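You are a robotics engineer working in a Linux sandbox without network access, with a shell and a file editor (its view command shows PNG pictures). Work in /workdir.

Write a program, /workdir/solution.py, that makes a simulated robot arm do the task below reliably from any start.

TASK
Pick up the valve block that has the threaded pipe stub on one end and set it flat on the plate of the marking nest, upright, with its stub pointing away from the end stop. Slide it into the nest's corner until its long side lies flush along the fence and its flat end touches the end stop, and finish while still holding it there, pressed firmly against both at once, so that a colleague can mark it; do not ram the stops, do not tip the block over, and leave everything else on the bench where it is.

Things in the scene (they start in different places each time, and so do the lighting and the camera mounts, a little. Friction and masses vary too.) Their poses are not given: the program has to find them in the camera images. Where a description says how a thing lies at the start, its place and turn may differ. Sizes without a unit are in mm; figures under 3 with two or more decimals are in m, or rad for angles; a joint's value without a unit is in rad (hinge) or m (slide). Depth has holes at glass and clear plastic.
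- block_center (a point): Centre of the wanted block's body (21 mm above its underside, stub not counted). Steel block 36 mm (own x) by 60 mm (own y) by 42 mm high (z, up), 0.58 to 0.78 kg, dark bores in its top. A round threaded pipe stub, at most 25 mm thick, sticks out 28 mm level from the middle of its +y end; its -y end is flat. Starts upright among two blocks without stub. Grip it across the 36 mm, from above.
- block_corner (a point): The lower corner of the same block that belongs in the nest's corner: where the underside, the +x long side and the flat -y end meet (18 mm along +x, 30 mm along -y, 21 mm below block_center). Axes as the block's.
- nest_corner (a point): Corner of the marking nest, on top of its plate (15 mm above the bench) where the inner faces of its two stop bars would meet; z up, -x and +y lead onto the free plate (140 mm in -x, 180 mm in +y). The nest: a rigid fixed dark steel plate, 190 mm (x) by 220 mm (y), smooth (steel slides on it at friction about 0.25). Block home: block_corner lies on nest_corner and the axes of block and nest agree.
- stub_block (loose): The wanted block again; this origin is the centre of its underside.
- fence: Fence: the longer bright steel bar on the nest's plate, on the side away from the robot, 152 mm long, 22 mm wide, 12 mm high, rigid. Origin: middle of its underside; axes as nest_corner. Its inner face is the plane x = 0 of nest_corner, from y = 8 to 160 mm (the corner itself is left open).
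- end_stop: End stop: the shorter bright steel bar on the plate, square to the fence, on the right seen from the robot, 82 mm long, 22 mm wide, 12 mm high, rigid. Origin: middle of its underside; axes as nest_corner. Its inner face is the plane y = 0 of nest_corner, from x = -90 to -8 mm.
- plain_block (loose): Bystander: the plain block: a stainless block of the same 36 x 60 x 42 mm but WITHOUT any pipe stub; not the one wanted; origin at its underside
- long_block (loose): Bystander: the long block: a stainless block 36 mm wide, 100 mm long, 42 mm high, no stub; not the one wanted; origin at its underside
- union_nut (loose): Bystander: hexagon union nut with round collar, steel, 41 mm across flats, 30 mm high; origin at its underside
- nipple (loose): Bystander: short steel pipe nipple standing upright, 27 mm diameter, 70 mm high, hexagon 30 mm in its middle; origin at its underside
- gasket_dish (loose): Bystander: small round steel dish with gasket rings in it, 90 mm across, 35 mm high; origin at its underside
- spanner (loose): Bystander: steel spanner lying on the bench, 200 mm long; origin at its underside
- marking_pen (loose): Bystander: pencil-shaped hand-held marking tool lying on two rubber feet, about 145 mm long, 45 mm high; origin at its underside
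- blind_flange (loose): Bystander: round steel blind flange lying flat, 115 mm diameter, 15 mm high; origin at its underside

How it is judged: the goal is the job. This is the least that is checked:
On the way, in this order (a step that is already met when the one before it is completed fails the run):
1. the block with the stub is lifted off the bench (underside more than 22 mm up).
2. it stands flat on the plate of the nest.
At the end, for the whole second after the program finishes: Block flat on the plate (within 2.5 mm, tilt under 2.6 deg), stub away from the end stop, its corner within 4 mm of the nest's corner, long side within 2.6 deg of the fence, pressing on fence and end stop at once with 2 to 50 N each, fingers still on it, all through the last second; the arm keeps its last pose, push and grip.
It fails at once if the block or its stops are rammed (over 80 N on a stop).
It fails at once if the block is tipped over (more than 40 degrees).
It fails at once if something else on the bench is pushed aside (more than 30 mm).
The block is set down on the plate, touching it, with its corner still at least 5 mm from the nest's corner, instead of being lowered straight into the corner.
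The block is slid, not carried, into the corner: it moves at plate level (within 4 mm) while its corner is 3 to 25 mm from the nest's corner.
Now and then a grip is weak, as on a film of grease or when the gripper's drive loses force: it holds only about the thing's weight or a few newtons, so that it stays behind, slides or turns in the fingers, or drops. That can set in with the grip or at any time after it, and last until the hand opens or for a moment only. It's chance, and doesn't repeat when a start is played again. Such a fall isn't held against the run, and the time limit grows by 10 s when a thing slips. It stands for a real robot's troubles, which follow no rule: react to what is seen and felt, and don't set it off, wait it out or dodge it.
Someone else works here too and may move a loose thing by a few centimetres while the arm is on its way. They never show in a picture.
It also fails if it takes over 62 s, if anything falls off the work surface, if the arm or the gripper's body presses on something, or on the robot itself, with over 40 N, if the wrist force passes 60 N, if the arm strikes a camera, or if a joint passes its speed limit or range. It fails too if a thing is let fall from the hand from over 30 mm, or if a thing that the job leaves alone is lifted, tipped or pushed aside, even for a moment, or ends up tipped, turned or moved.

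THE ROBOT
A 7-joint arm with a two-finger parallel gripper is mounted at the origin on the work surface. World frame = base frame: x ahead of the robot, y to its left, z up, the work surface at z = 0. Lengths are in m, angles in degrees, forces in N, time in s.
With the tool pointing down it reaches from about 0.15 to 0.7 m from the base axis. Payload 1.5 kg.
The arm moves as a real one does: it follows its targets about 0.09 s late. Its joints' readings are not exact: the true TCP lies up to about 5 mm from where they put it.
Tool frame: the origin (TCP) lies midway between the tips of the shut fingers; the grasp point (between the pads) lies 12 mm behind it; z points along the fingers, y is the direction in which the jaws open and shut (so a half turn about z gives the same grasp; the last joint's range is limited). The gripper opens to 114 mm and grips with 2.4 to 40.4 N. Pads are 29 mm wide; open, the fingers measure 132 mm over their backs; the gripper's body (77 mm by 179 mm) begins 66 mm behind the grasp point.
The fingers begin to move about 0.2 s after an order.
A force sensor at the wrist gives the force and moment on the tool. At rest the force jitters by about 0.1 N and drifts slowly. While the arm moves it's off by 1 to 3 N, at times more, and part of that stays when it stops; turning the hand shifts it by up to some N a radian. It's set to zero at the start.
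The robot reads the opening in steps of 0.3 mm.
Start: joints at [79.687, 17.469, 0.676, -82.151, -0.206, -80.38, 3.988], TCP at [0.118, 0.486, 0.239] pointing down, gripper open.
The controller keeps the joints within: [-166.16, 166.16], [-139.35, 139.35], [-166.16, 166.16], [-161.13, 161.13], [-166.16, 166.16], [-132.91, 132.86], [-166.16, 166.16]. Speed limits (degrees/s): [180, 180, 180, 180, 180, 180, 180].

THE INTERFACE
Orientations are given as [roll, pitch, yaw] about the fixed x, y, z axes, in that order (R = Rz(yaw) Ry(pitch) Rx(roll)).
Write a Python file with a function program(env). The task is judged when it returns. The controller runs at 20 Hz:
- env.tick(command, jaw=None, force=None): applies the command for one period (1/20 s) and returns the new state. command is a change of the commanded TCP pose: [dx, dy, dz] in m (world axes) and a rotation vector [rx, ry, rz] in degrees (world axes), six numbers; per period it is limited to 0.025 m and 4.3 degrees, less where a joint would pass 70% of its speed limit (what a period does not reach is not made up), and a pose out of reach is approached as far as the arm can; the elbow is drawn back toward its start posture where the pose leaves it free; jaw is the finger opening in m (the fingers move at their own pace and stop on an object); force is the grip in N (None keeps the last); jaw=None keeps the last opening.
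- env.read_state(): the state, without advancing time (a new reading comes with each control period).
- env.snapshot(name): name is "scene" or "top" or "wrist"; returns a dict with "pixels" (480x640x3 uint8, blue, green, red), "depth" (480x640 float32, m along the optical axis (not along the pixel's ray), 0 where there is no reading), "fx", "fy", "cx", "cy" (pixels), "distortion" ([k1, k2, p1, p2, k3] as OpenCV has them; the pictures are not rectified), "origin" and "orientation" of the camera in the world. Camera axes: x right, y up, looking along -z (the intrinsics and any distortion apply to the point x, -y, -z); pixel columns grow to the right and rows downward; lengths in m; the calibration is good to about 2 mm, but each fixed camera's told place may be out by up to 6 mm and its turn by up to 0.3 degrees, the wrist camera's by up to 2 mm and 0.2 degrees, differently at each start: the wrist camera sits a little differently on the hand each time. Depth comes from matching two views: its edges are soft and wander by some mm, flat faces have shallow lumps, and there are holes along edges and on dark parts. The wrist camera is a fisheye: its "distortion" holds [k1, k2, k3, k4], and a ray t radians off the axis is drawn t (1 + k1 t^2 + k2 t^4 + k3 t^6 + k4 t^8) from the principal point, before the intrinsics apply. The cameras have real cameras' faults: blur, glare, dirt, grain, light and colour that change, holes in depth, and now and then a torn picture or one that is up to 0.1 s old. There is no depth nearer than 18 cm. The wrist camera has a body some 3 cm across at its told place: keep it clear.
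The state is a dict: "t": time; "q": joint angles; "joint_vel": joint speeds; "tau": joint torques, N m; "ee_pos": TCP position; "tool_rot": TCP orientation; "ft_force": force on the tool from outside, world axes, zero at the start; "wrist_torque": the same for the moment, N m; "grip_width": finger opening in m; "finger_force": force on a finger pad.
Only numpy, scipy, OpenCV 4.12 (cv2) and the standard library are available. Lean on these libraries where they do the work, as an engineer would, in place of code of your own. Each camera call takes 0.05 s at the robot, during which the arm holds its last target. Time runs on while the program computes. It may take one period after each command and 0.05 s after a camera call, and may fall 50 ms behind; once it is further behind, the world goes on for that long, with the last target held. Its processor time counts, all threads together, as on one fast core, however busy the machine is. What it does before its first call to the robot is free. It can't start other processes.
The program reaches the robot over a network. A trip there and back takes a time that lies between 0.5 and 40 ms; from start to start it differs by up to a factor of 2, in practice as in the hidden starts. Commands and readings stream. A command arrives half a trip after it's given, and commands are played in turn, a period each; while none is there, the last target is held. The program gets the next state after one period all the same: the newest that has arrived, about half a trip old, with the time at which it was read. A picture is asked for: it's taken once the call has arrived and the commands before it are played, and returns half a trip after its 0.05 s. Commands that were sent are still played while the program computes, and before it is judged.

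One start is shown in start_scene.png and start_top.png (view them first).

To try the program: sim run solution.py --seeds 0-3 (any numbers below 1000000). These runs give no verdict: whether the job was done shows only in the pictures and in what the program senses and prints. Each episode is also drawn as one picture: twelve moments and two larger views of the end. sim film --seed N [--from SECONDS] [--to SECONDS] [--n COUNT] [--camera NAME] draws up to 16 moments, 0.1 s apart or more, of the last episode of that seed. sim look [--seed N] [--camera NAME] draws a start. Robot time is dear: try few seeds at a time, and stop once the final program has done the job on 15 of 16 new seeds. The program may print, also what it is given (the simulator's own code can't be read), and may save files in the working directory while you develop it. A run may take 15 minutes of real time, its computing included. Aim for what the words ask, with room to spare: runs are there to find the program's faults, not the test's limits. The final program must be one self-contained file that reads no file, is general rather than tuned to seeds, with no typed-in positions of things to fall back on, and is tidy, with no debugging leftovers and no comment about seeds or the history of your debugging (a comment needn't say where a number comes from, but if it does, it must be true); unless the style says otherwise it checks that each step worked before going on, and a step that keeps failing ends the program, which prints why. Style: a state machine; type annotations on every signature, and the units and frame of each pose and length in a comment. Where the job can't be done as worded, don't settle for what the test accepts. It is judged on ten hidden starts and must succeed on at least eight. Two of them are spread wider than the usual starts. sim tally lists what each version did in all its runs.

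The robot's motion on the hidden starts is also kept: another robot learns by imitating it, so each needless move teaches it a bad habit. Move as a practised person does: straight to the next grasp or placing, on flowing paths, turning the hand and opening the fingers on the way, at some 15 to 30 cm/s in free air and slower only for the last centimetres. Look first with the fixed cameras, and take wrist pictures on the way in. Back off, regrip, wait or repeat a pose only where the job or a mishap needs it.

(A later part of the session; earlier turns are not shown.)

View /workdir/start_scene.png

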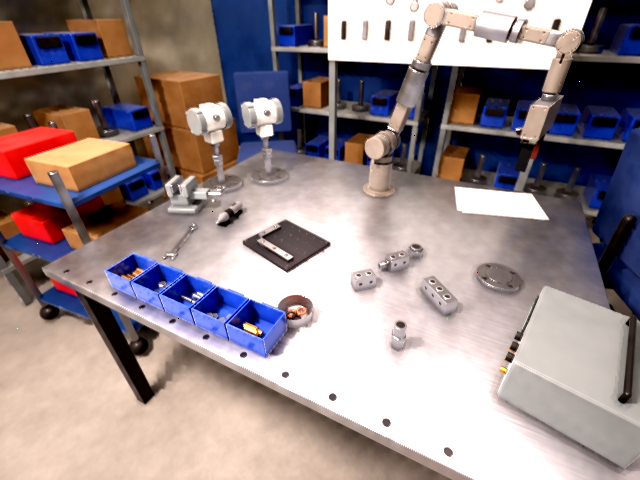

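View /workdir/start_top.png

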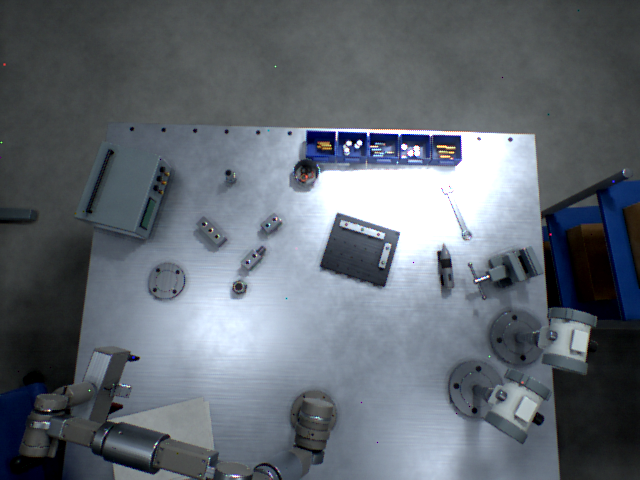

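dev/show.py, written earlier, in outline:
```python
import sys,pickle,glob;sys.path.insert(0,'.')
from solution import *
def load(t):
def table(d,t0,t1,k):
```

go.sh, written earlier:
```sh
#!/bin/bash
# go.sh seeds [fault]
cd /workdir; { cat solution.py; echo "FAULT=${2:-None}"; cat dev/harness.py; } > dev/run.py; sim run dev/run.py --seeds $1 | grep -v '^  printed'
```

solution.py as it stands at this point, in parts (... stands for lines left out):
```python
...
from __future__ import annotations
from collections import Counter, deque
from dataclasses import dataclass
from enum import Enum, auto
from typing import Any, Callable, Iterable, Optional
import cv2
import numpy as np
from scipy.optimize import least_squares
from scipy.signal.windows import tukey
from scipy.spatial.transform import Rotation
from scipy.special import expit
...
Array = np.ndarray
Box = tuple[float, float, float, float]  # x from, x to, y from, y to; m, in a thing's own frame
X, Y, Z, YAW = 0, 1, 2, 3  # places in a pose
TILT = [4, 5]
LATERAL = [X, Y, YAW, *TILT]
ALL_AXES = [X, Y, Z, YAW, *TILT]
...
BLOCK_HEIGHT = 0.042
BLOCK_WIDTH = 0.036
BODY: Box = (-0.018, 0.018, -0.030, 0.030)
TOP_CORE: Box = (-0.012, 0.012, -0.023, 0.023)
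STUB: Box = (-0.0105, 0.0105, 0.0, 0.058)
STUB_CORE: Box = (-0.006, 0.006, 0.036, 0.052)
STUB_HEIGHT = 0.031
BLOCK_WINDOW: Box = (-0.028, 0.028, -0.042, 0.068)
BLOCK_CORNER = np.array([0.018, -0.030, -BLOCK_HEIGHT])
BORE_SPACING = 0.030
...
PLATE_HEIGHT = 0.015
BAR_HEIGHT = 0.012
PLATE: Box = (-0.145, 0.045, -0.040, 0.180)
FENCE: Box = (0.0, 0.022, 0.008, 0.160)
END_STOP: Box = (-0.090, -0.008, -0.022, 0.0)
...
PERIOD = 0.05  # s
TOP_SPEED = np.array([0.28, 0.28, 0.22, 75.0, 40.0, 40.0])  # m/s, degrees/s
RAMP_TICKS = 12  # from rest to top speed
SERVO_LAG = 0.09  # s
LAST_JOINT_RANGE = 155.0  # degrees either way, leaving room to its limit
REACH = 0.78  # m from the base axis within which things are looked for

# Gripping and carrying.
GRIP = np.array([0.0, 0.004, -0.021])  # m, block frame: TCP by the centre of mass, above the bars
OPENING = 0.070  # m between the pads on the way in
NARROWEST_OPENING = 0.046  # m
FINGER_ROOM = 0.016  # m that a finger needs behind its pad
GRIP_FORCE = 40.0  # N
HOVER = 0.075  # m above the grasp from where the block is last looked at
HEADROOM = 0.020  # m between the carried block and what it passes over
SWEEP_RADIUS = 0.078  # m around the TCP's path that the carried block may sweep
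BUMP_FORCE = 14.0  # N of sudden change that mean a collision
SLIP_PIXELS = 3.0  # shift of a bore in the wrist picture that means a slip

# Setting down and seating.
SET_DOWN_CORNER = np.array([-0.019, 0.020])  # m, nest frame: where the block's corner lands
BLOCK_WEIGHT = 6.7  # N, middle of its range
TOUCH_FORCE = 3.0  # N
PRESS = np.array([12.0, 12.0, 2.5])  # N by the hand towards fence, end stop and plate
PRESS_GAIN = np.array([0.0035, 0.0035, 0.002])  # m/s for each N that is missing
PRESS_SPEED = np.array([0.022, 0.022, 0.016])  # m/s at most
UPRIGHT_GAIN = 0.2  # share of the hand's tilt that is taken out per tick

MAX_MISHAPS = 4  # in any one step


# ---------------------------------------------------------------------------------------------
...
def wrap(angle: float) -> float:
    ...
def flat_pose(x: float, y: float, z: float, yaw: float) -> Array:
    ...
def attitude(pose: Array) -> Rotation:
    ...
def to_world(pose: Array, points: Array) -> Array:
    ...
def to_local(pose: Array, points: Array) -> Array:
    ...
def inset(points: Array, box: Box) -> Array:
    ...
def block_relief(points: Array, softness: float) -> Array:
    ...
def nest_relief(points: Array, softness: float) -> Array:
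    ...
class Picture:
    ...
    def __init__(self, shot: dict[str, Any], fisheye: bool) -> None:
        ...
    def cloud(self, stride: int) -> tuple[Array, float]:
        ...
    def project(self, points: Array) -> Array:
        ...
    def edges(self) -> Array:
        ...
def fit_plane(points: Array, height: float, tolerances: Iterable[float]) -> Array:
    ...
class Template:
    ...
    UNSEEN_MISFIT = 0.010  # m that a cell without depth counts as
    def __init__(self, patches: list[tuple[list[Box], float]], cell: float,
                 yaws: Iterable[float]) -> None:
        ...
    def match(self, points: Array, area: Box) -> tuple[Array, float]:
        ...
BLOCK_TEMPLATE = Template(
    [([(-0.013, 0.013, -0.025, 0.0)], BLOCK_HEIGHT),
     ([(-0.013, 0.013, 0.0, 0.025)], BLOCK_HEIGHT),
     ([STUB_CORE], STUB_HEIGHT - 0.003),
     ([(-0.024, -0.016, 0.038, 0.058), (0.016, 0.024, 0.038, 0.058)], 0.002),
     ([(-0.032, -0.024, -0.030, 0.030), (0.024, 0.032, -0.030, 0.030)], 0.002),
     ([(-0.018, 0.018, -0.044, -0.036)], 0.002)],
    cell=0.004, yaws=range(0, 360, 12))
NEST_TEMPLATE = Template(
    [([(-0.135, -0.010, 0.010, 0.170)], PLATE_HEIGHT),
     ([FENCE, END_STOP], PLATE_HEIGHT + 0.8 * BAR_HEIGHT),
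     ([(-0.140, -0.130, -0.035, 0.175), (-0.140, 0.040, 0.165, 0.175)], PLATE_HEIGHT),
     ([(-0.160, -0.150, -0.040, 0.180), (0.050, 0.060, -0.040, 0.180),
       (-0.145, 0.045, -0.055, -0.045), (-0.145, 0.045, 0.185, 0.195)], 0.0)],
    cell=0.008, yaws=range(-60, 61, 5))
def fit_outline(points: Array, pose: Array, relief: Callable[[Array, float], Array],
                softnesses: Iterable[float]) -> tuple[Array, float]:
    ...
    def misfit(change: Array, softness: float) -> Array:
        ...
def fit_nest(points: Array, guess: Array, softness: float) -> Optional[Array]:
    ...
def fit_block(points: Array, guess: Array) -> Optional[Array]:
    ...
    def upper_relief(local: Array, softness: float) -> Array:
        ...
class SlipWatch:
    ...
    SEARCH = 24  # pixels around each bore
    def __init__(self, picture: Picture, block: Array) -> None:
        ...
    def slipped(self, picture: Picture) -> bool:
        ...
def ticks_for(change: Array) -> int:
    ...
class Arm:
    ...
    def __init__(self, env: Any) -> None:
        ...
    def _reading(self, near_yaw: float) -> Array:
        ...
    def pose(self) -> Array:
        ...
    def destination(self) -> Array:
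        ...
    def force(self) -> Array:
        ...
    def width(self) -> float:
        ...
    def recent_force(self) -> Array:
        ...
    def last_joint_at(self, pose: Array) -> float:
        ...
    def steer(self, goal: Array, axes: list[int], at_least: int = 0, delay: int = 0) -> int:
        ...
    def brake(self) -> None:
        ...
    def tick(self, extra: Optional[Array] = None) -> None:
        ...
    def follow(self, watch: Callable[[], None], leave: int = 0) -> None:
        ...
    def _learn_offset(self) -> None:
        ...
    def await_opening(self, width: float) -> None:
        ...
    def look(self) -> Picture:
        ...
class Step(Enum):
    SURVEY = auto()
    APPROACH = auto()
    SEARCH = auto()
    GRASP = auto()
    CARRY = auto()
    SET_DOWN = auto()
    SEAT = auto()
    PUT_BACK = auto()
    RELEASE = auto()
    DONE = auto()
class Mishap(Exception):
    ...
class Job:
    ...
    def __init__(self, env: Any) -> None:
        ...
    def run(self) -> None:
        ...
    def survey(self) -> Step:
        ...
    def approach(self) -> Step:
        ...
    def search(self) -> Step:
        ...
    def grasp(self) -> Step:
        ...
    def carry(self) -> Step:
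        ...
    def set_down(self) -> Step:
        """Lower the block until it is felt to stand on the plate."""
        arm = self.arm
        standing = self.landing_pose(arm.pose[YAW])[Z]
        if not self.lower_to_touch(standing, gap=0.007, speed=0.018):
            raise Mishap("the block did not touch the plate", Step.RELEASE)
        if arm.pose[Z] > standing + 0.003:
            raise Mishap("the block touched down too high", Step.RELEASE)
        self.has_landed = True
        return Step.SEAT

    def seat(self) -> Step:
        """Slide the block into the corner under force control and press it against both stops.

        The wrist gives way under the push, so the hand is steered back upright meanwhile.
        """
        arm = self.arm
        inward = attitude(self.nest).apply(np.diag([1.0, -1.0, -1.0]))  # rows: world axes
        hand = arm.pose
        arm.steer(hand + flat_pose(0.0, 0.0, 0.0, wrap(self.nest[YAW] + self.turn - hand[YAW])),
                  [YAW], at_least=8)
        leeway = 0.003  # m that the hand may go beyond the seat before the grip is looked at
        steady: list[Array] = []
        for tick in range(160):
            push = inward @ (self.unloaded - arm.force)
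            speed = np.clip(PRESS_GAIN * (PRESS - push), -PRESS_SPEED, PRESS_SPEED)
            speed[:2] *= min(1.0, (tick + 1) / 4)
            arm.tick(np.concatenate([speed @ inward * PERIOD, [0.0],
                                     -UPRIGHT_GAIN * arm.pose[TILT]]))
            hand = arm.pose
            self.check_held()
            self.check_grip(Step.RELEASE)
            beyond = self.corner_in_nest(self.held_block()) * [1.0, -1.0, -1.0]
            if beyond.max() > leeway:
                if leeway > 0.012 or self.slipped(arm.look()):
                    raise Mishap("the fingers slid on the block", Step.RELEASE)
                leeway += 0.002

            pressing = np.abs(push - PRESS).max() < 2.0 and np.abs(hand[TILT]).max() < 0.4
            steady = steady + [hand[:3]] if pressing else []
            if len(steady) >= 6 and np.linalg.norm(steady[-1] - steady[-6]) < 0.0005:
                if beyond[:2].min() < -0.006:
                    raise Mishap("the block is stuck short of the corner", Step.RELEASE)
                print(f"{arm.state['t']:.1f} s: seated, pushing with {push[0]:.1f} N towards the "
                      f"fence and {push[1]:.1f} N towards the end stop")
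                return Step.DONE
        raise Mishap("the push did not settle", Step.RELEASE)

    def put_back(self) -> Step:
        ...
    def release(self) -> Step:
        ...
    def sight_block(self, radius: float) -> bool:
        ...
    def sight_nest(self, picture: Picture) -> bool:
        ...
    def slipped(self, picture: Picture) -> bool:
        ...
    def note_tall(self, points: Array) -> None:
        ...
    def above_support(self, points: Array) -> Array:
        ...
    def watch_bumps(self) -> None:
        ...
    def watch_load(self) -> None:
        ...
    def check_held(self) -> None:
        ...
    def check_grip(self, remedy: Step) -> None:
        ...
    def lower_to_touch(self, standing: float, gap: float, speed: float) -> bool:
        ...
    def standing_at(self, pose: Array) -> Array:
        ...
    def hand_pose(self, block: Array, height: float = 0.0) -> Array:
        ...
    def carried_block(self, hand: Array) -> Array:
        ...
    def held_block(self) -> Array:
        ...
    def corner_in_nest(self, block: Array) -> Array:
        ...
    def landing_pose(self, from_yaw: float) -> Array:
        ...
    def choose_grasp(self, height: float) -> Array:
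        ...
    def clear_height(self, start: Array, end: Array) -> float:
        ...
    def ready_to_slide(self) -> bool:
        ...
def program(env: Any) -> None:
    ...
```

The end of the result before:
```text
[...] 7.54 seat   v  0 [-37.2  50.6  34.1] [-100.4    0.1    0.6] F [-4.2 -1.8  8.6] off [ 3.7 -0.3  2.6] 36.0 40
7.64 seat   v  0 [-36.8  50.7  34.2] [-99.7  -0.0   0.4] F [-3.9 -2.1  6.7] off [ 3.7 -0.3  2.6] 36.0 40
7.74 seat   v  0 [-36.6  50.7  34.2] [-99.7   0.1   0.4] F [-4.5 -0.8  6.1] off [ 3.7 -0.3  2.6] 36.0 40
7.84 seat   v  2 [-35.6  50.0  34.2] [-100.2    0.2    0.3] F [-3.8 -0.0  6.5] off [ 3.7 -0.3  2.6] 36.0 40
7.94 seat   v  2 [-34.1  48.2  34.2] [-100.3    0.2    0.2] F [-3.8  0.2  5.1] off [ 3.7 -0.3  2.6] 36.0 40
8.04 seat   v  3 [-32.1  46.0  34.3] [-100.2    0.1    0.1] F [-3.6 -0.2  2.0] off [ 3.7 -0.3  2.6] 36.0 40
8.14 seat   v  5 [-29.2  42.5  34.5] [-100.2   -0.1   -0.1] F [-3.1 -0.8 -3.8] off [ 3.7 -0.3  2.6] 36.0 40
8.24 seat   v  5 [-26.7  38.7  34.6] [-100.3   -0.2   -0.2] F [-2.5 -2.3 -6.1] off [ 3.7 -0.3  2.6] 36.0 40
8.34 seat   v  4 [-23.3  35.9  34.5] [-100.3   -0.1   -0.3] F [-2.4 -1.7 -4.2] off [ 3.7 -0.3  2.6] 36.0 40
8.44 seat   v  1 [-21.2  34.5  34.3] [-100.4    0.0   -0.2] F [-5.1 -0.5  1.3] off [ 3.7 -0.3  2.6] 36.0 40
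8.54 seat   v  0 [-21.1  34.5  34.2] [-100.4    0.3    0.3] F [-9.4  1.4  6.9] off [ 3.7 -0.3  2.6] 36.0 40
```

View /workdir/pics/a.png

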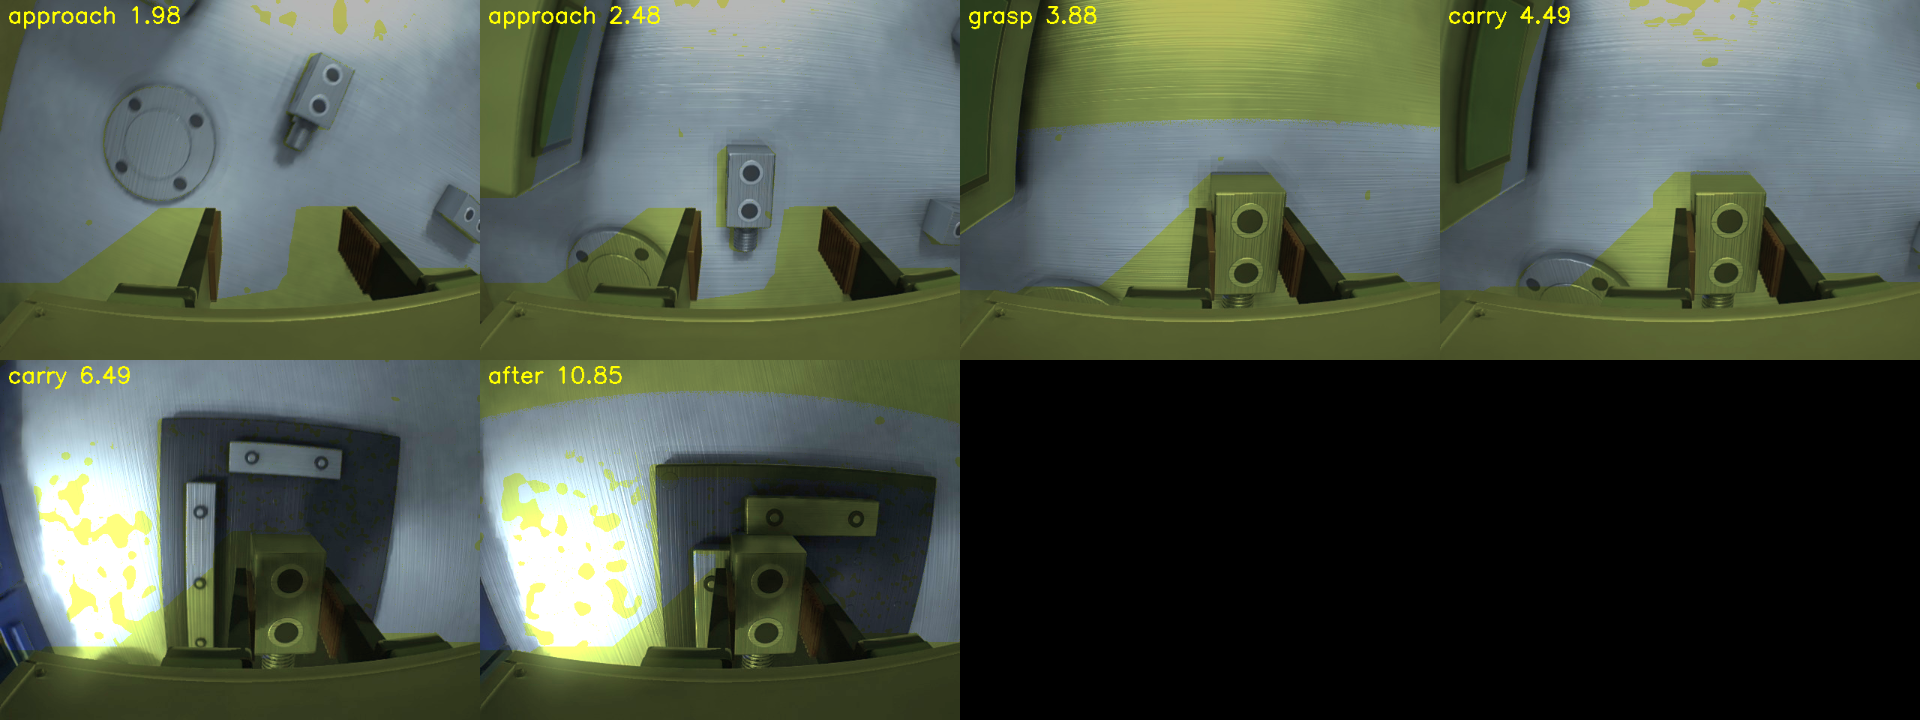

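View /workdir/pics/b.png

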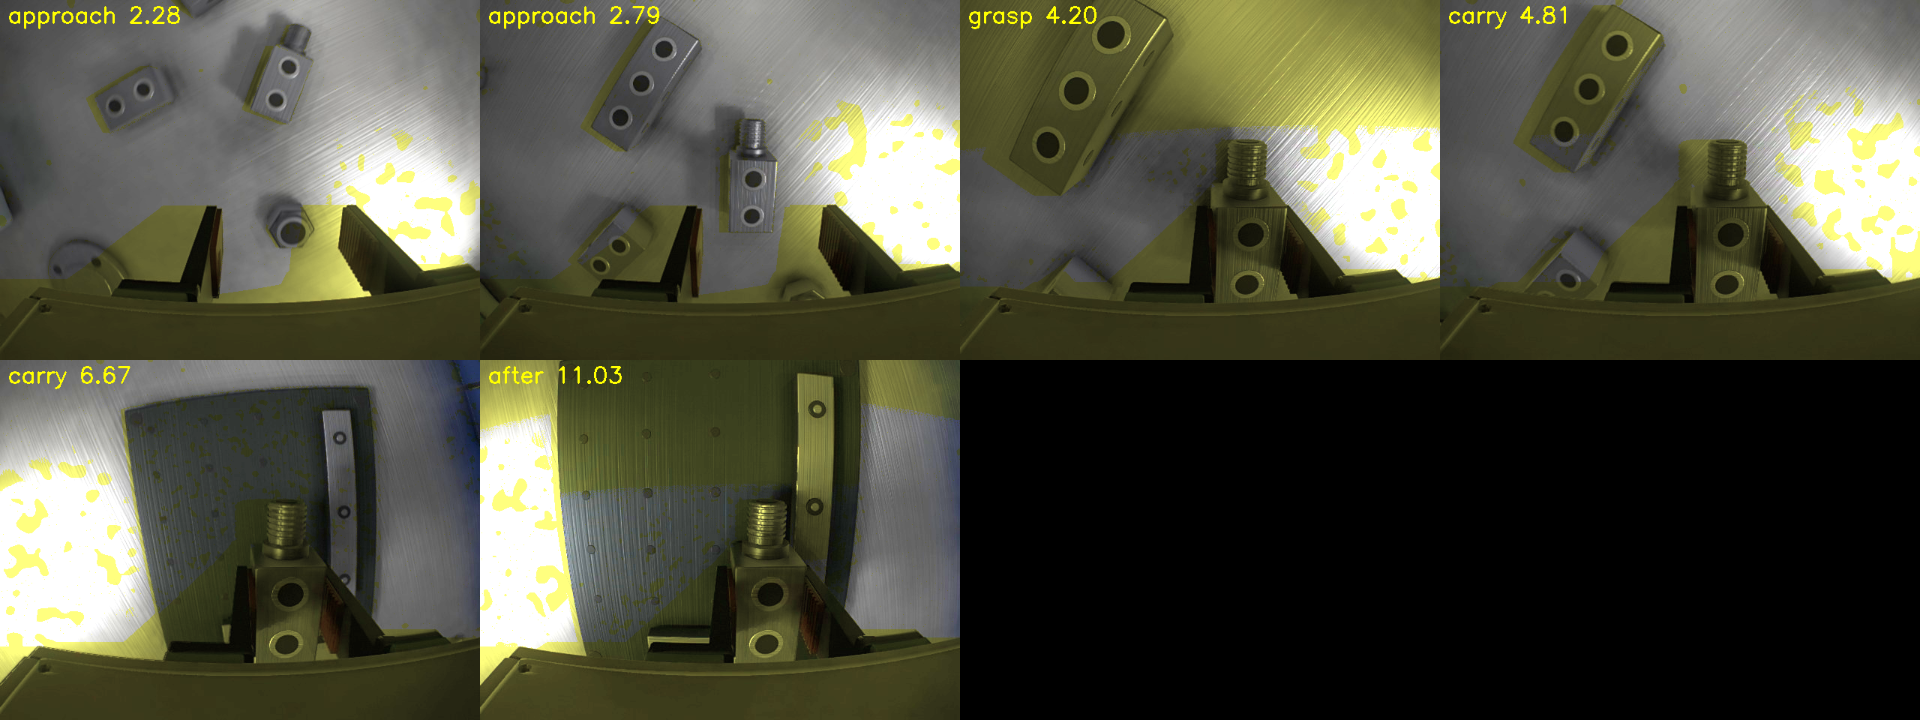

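```bash
cd /workdir; cat > dev/t8.py <<'E'
import sys;sys.path.insert(0,'dev')
from show import *
d=load(sys.argv[1])
for step,tg,st,off,bz in d['log']:
    if float(sys.argv[2])<st['t']<float(sys.argv[3]): print(f"{st['t']:.2f}",to_local(d['nest'],tg[:3]+off[:3]-[0,0,bz])*1000,to_local(d['nest'],st['ee_pos']-[0,0,bz])*1000,round(tg[3],1),st['q'],st['joint_vel'])
E
python3 dev/t8.py 15795_502 6.2 7.8
cat > dev/t9.py <<'E'
import sys;sys.path.insert(0,'dev')
from show import *
for f in sorted(glob.glob('data/r*.pkl')):
    d=load(f[6:-4]);n0=[s[5] for s in d['shots'] if s[5] is not None][0]
    e=[(to_local(d['nest'],st['ee_pos']-[0,0,bz])*1000) for step,tg,st,off,bz in d['log'] if step=='set_down'];e=np.array(e)
    if not len(e):continue
    c=e[:,:2]+[18,-30-d['grip'][1]*1000];low=e[:,2]+d['grip'][2]*-1000-42<30
    print(f,'nest wrist-top',(d['nest']-n0)[[0,1,3]]*[1000,1000,1],'gap all',c.min(0),c.max(0),'low',c[low].min(0),c[low].max(0),'grip',d['grip']*1000)
E
python3 dev/t9.py
```

```text
6.21 [-84.3 137.7  80.1] [-90.4 146.8  83.4] 45.5 [-14.6  32.9   9.0 -84.4  -5.7 -62.8 -46.9] [-34.1  11.2  14.8  19.3  -9.6  -8.4 -93.0]
6.26 [-78.0 125.5  80.1] [-83.8 134.6  83.5] 49.2 [-16.3  33.5   9.8 -83.4  -6.2 -63.3 -51.5] [-33.5  11.7  14.8  20.8  -9.8  -9.9 -93.5]
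6.31 [-71.7 113.3  80.2] [-77.5 122.4  83.5] 52.9 [-18.0  34.1  10.5 -82.3  -6.7 -63.8 -56.2] [-32.6  12.8  14.5  22.0 -10.2 -11.0 -93.0]
6.36 [-65.6 101.4  80.2] [-71.3 110.2  83.5] 56.6 [-19.6  34.7  11.2 -81.2  -7.2 -64.4 -60.7] [-31.5  13.2  14.3  22.8 -10.2 -11.5 -90.7]
6.41 [-59.8  90.2  80.2] [-65.3  98.1  83.5] 60.0 [-21.1  35.4  11.9 -80.0  -7.7 -65.0 -65.1] [-30.3  13.4  13.4  22.8  -9.8 -11.2 -85.5]
6.46 [-54.6  80.0  80.2] [-59.4  86.1  83.5] 63.1 [-22.6  36.0  12.6 -78.9  -8.1 -65.5 -69.2] [-28.8  12.9  12.2  22.3  -9.1  -9.4 -77.4]
6.51 [-50.0  71.0  80.3] [-53.6  73.7  83.4] 65.8 [-23.8  36.7  12.9 -77.8  -8.6 -65.8 -72.8] [-22.1  12.0   5.3  20.7 -11.4  -6.0 -68.7]
6.56 [-46.2  63.6  80.3] [-48.6  61.9  83.6] 68.0 [-24.9  37.3  13.2 -76.8  -9.1 -66.2 -76.1] [-19.5  10.5   6.3  19.2 -10.1  -9.6 -61.7]
6.61 [-43.1  57.6  80.3] [-45.5  53.3  83.8] 69.8 [-25.7  37.7  13.5 -75.9  -9.4 -66.7 -78.7] [-14.4   8.6   5.4  15.5  -2.9  -9.1 -47.4]
6.72 [-40.9  53.1  80.3] [-41.0  44.7  83.4] 71.2 [-26.7  38.4  13.9 -74.8  -9.7 -67.2 -82.0] [ -3.1   2.8   1.9   5.2  -1.7  -4.6 -14.9]
6.77 [-39.3  50.2  80.5] [-41.1  44.7  83.5] 72.1 [-26.8  38.5  14.0 -74.5  -9.6 -67.6 -82.8] [ -2.0   3.7   3.1   6.0   3.1  -8.6 -17.6]
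6.82 [-38.4  48.9  80.2] [-41.4  45.3  83.0] 72.6 [-26.9  38.7  14.2 -74.2  -9.6 -68.0 -83.7] [  0.0   3.6   0.8   4.3   1.0  -4.0 -16.4]
6.87 [-37.8  49.4  79.1] [-40.0  45.6  81.8] 73.1 [-26.8  38.9  14.2 -74.1  -9.6 -67.9 -84.2] [  0.7   4.3   0.0   3.3  -1.1   4.1 -10.9]
6.92 [-37.5  51.2  76.8] [-38.1  45.8  80.1] 73.4 [-26.8  39.1  14.1 -74.0  -9.6 -67.6 -84.7] [ 1.5  4.2  0.6  0.2 -4.1  7.0 -2.1]
6.97 [-37.2  53.2  73.2] [-36.6  47.2  77.4] 73.7 [-26.6  39.4  14.0 -74.0  -9.6 -67.3 -84.9] [ 4.1  5.7 -1.1  0.1  3.7  6.3 -5.1]
7.02 [-37.1  54.5  68.5] [-35.6  50.9  73.9] 73.9 [-26.3  39.7  14.0 -74.0  -9.4 -66.9 -85.1] [ 5.7  6.3 -0.8 -0.8  3.6  6.6 -2.8]
7.07 [-37.0  54.9  63.0] [-34.7  54.7  69.4] 74.0 [-26.1  40.0  14.0 -74.1  -9.3 -66.5 -85.2] [ 5.0  7.1 -0.4 -5.1  2.3 13.0 -1.8]
7.12 [-37.0  54.9  57.1] [-33.8  58.5  63.3] 74.0 [-25.8  40.4  13.9 -74.4  -9.1 -65.7 -85.3] [ 7.5  7.9 -4.3 -7.8  0.8 18.3  2.3]
7.17 [-37.0  54.9  51.6] [-33.1  61.1  56.7] 74.0 [-25.4  40.8  13.6 -74.8  -9.2 -64.8 -85.3] [ 5.0  7.8 -3.6 -7.1  4.2 16.7 -5.6]
7.22 [-37.0  54.9  46.9] [-33.0  62.9  50.5] 74.0 [-25.2  41.2  13.4 -75.1  -8.9 -64.1 -85.2] [ 3.9  7.1 -5.1 -6.4 -3.1 10.3  7.5]
7.27 [-37.0  54.9  42.4] [-34.4  61.4  45.2] 74.0 [-25.1  41.5  13.1 -75.4  -9.0 -63.7 -85.2] [ 1.2  6.2 -7.1 -5.4  1.2  7.4 -2.5]
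7.32 [-37.0  54.9  39.2] [-36.1  58.9  40.7] 74.0 [-25.0  41.8  12.8 -75.7  -9.0 -63.4 -85.3] [ 0.9  5.2 -6.4 -3.8 -0.0  4.2 -2.0]
7.37 [-37.0  54.9  37.2] [-37.8  57.0  37.4] 74.0 [-25.0  42.0  12.5 -75.8  -8.9 -63.2 -85.4] [-0.7  3.3 -4.9 -3.0  4.0  3.1 -1.7]
7.42 [-37.0  54.9  36.0] [-38.2  55.3  35.3] 74.0 [-25.1  42.1  12.3 -75.9  -8.7 -63.0 -85.4] [-0.5  2.3 -4.1 -1.3  1.1  6.7 -1.6]
7.47 [-37.0  54.9  35.1] [-37.2  53.4  34.2] 74.0 [-25.1  42.2  12.0 -75.9  -8.7 -62.7 -85.5] [ 1.8  1.1 -6.5  0.2  1.5  5.9 -1.2]
7.52 [-37.0  54.9  34.2] [-36.4  51.9  33.7] 74.0 [-25.0  42.3  11.7 -75.9  -8.6 -62.4 -85.6] [ 1.8  0.8 -5.5 -0.1  3.5  4.8 -2.3]
7.57 [-37.0  54.9  33.3] [-36.0  51.4  33.1] 74.0 [-24.9  42.3  11.5 -75.9  -8.5 -62.2 -85.7] [ 2.4  1.1 -3.6 -0.4  1.6  3.2 -2.3]
7.62 [-37.0  54.9  32.4] [-35.9  51.4  32.8] 74.0 [-24.7  42.3  11.3 -75.9  -8.4 -62.2 -85.7] [ 2.7  0.1 -3.7 -0.1  2.1  1.5  3.2]
7.67 [-37.0  54.9  31.5] [-35.9  51.6  32.7] 74.0 [-24.6  42.4  11.2 -75.9  -8.3 -62.2 -85.7] [ 2.8  0.1 -3.8  0.0  2.0  0.8 -3.3]
7.72 [-37.0  54.9  30.6] [-35.9  51.7  32.6] 74.0 [-24.5  42.4  11.0 -75.9  -8.2 -62.1 -85.8] [ 2.1  0.3 -2.4  0.4  0.7  0.2 -1.7]
7.77 [-36.7  54.7  30.2] [-36.0  51.6  32.6] 74.0 [-24.4  42.4  10.9 -75.9  -8.2 -62.1 -85.9] [ 2.3  0.7 -2.3  1.0 -0.3 -0.9 -2.1]
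data/r15580_606_251.pkl nest wrist-top [-0.4  5.4  0.8] gap all [-18.9  16.0] [-13.0  22.6] low [-18.9  20.0] [-16.2  21.4] grip [  0.0   2.4 -23.6]
data/r15580_662_139.pkl nest wrist-top [-2.1  4.7  1.0] gap all [-19.7  17.1] [-14.4  23.9] low [-19.7  18.3] [-17.0  20.6] grip [  0.0   0.9 -23.6]
data/r15795_502_211.pkl nest wrist-top [4.7 6.6 1.3] gap all [-23.4   9.8] [-15.0  28.0] low [-20.2  16.4] [-16.4  26.5] grip [  0.0   4.9 -24.4]
data/r15795_514_415.pkl nest wrist-top [ 6.2  0.3 -0.0] gap all [-25.6  18.9] [-14.7  23.4] low [-20.8  18.9] [-17.6  22.4] grip [ -0.0   1.6 -22.7]
data/r15796_550_243.pkl nest wrist-top [1.4 2.0 0.4] gap all [-20.7  19.5] [-15.7  22.2] low [-20.7  21.1] [-18.1  22.2] grip [ -0.0   2.3 -23.7]
data/r15796_582_259.pkl nest wrist-top [ 3.3 -1.0  0.6] gap all [-20.1  19.3] [-13.7  23.8] low [-20.0  19.3] [-17.7  21.9] grip [ -0.0   3.9 -22.5]
```

```bash
cd /workdir; python3 - <<'E'
s=open('solution.py').read()
def rep(a,b):
    global s
    assert s.count(a)==1,(s.count(a),a)
    s=s.replace(a,b)
rep("[0.0, 0.004, -0.021]","[0.0, 0.004, -0.019]")
rep("HOVER = 0.075","HOVER = 0.073")
rep("[12.0, 12.0, 2.5]","[12.0, 12.0, 3.5]")
rep("[0.0035, 0.0035, 0.002]","[0.0035, 0.0035, 0.0012]")
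rep("[0.022, 0.022, 0.016]","[0.022, 0.022, 0.010]")
rep("gap=0.007, speed=0.018","gap=0.007, speed=0.016")
rep('''            pressing = np.abs(push - PRESS).max() < 2.0 and np.abs(hand[TILT]).max() < 0.4
            steady = steady + [hand[:3]] if pressing else []
            if len(steady) >= 6 and np.linalg.norm(steady[-1] - steady[-6]) < 0.0005:
                if beyond[:2].min() < -0.006:''','''            missing = np.abs(push - PRESS).max()  # N
            pressing = missing < 2.5 and np.abs(hand[TILT]).max() < 0.4
            steady = steady + [hand[:3]] if pressing else []
            at_rest = len(steady) >= 6 and np.linalg.norm(steady[-1] - steady[-6]) < 0.0005
            if at_rest and (missing < 1.0 or len(steady) > 25):
                if beyond[:2].min() < -0.008:''')
open('solution.py','w').write(s)
E
dev/go.sh 8 "('carry',0,2.4,999)"; dev/go.sh 9 "('carry',25,2.4,999)"; dev/go.sh 10 "('seat',5,2.4,999)";  dev/go.sh 11 "('carry',25,2.4,3)"
```

```text
seed 8: ran (15.87 s, 0.17 s of it while the program computed)
  peaks (forces smoothed over 0.04 s; joint_speed as a share of its limit): {'wrist_N': 21.34, 'joint_speed': 0.32}; upsets: ['stub_block was moved 16 mm at 2.4 s']
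      [fault on] 4.41
    4.9 s, CARRY: the block is out of the fingers
    13.5 s: seated, pushing with 11.8 N towards the fence and 11.7 N towards the end stop
    survey@0.0 approach@0.0 grasp@3.1 carry@4.4 release@4.9 approach@5.1 grasp@5.8 carry@7.3 set_down@9.6 seat@10.6
    corner [-3.3 -0.3 -0.1] yaw -0.16 tilt [0.  0.1] grip [ -0.    2.8 -19.5] turn -90 q7 63
    after [11.7 11.6  4.2] [11.9 11.8  4.5]
    log r15926_598_167
seed 8 drawn, picture: /workdir/pics/film_21_8.png
1 run
seed 9: ran (15.44 s, 0.14 s of it while the program computed)
  peaks (forces smoothed over 0.04 s; joint_speed as a share of its limit): {'wrist_N': 20.85, 'joint_speed': 0.35}; upsets: ['stub_block was moved 22 mm at 1.9 s']
      [fault on] 5.22
    5.4 s, CARRY: the block is out of the fingers
    13.1 s: seated, pushing with 11.9 N towards the fence and 11.3 N towards the end stop
    survey@0.0 approach@0.0 grasp@2.6 carry@3.9 release@5.4 approach@5.5 grasp@6.3 carry@7.7 set_down@9.3 seat@10.3
    corner [ 0.3 -0.1 -0.1] yaw 0.24 tilt [0.1 0.1] grip [  0.    5.5 -19.2] turn 90 q7 -102
    after [11.5 11.2  4.2] [11.7 11.4  4.4]
    log r15964_542_343
seed 9 drawn, picture: /workdir/pics/film_22_9.png
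1 run
seed 10: ran (20.22 s, 0.12 s of it while the program computed)
  peaks (forces smoothed over 0.04 s; joint_speed as a share of its limit): {'wrist_N': 22.42, 'joint_speed': 0.36}
      [fault on] 8.16
    9.7 s, SEAT: the fingers slid on the block
    12.8 s, SEAT: the grip is weak
    17.9 s: seated, pushing with 12.0 N towards the fence and 11.8 N towards the end stop
    survey@0.0 approach@0.0 grasp@2.9 carry@4.3 set_down@7.0 seat@8.0 release@9.7 approach@10.2 grasp@11.3 seat@12.7 release@12.8 approach@13.7 grasp@14.0 seat@15.4
    corner [ 1.8 -0.4  0.3] yaw -0.05 tilt [0.1 0.2] grip [  0.    4.8 -19.2] turn 90 q7 -103
    after [13.2 12.1  3.9] [13.7 12.6  4.3]
    log r16011_538_167
seed 10 drawn, picture: /workdir/pics/film_23_10.png
1 run
seed 11: ran (16.62 s, 0.17 s of it while the program computed)
  peaks (forces smoothed over 0.04 s; joint_speed as a share of its limit): {'wrist_N': 19.3, 'joint_speed': 0.28}
      [fault on] 5.19
    5.3 s, CARRY: the block is out of the fingers
    14.3 s: seated, pushing with 11.8 N towards the fence and 11.5 N towards the end stop
    survey@0.0 approach@0.0 grasp@2.6 carry@3.9 release@5.3 approach@5.4 grasp@6.7 carry@8.1 set_down@10.4 seat@11.3
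    corner [-1.8 -1.   0.1] yaw 0.45 tilt [0.1 0. ] grip [ -0.    4.9 -20.1] turn -90 q7 87
    after [11.7 11.5  4.3] [11.9 11.7  4.6]
    log r16048_506_323
seed 11 drawn, picture: /workdir/pics/film_24_11.png
1 run
```

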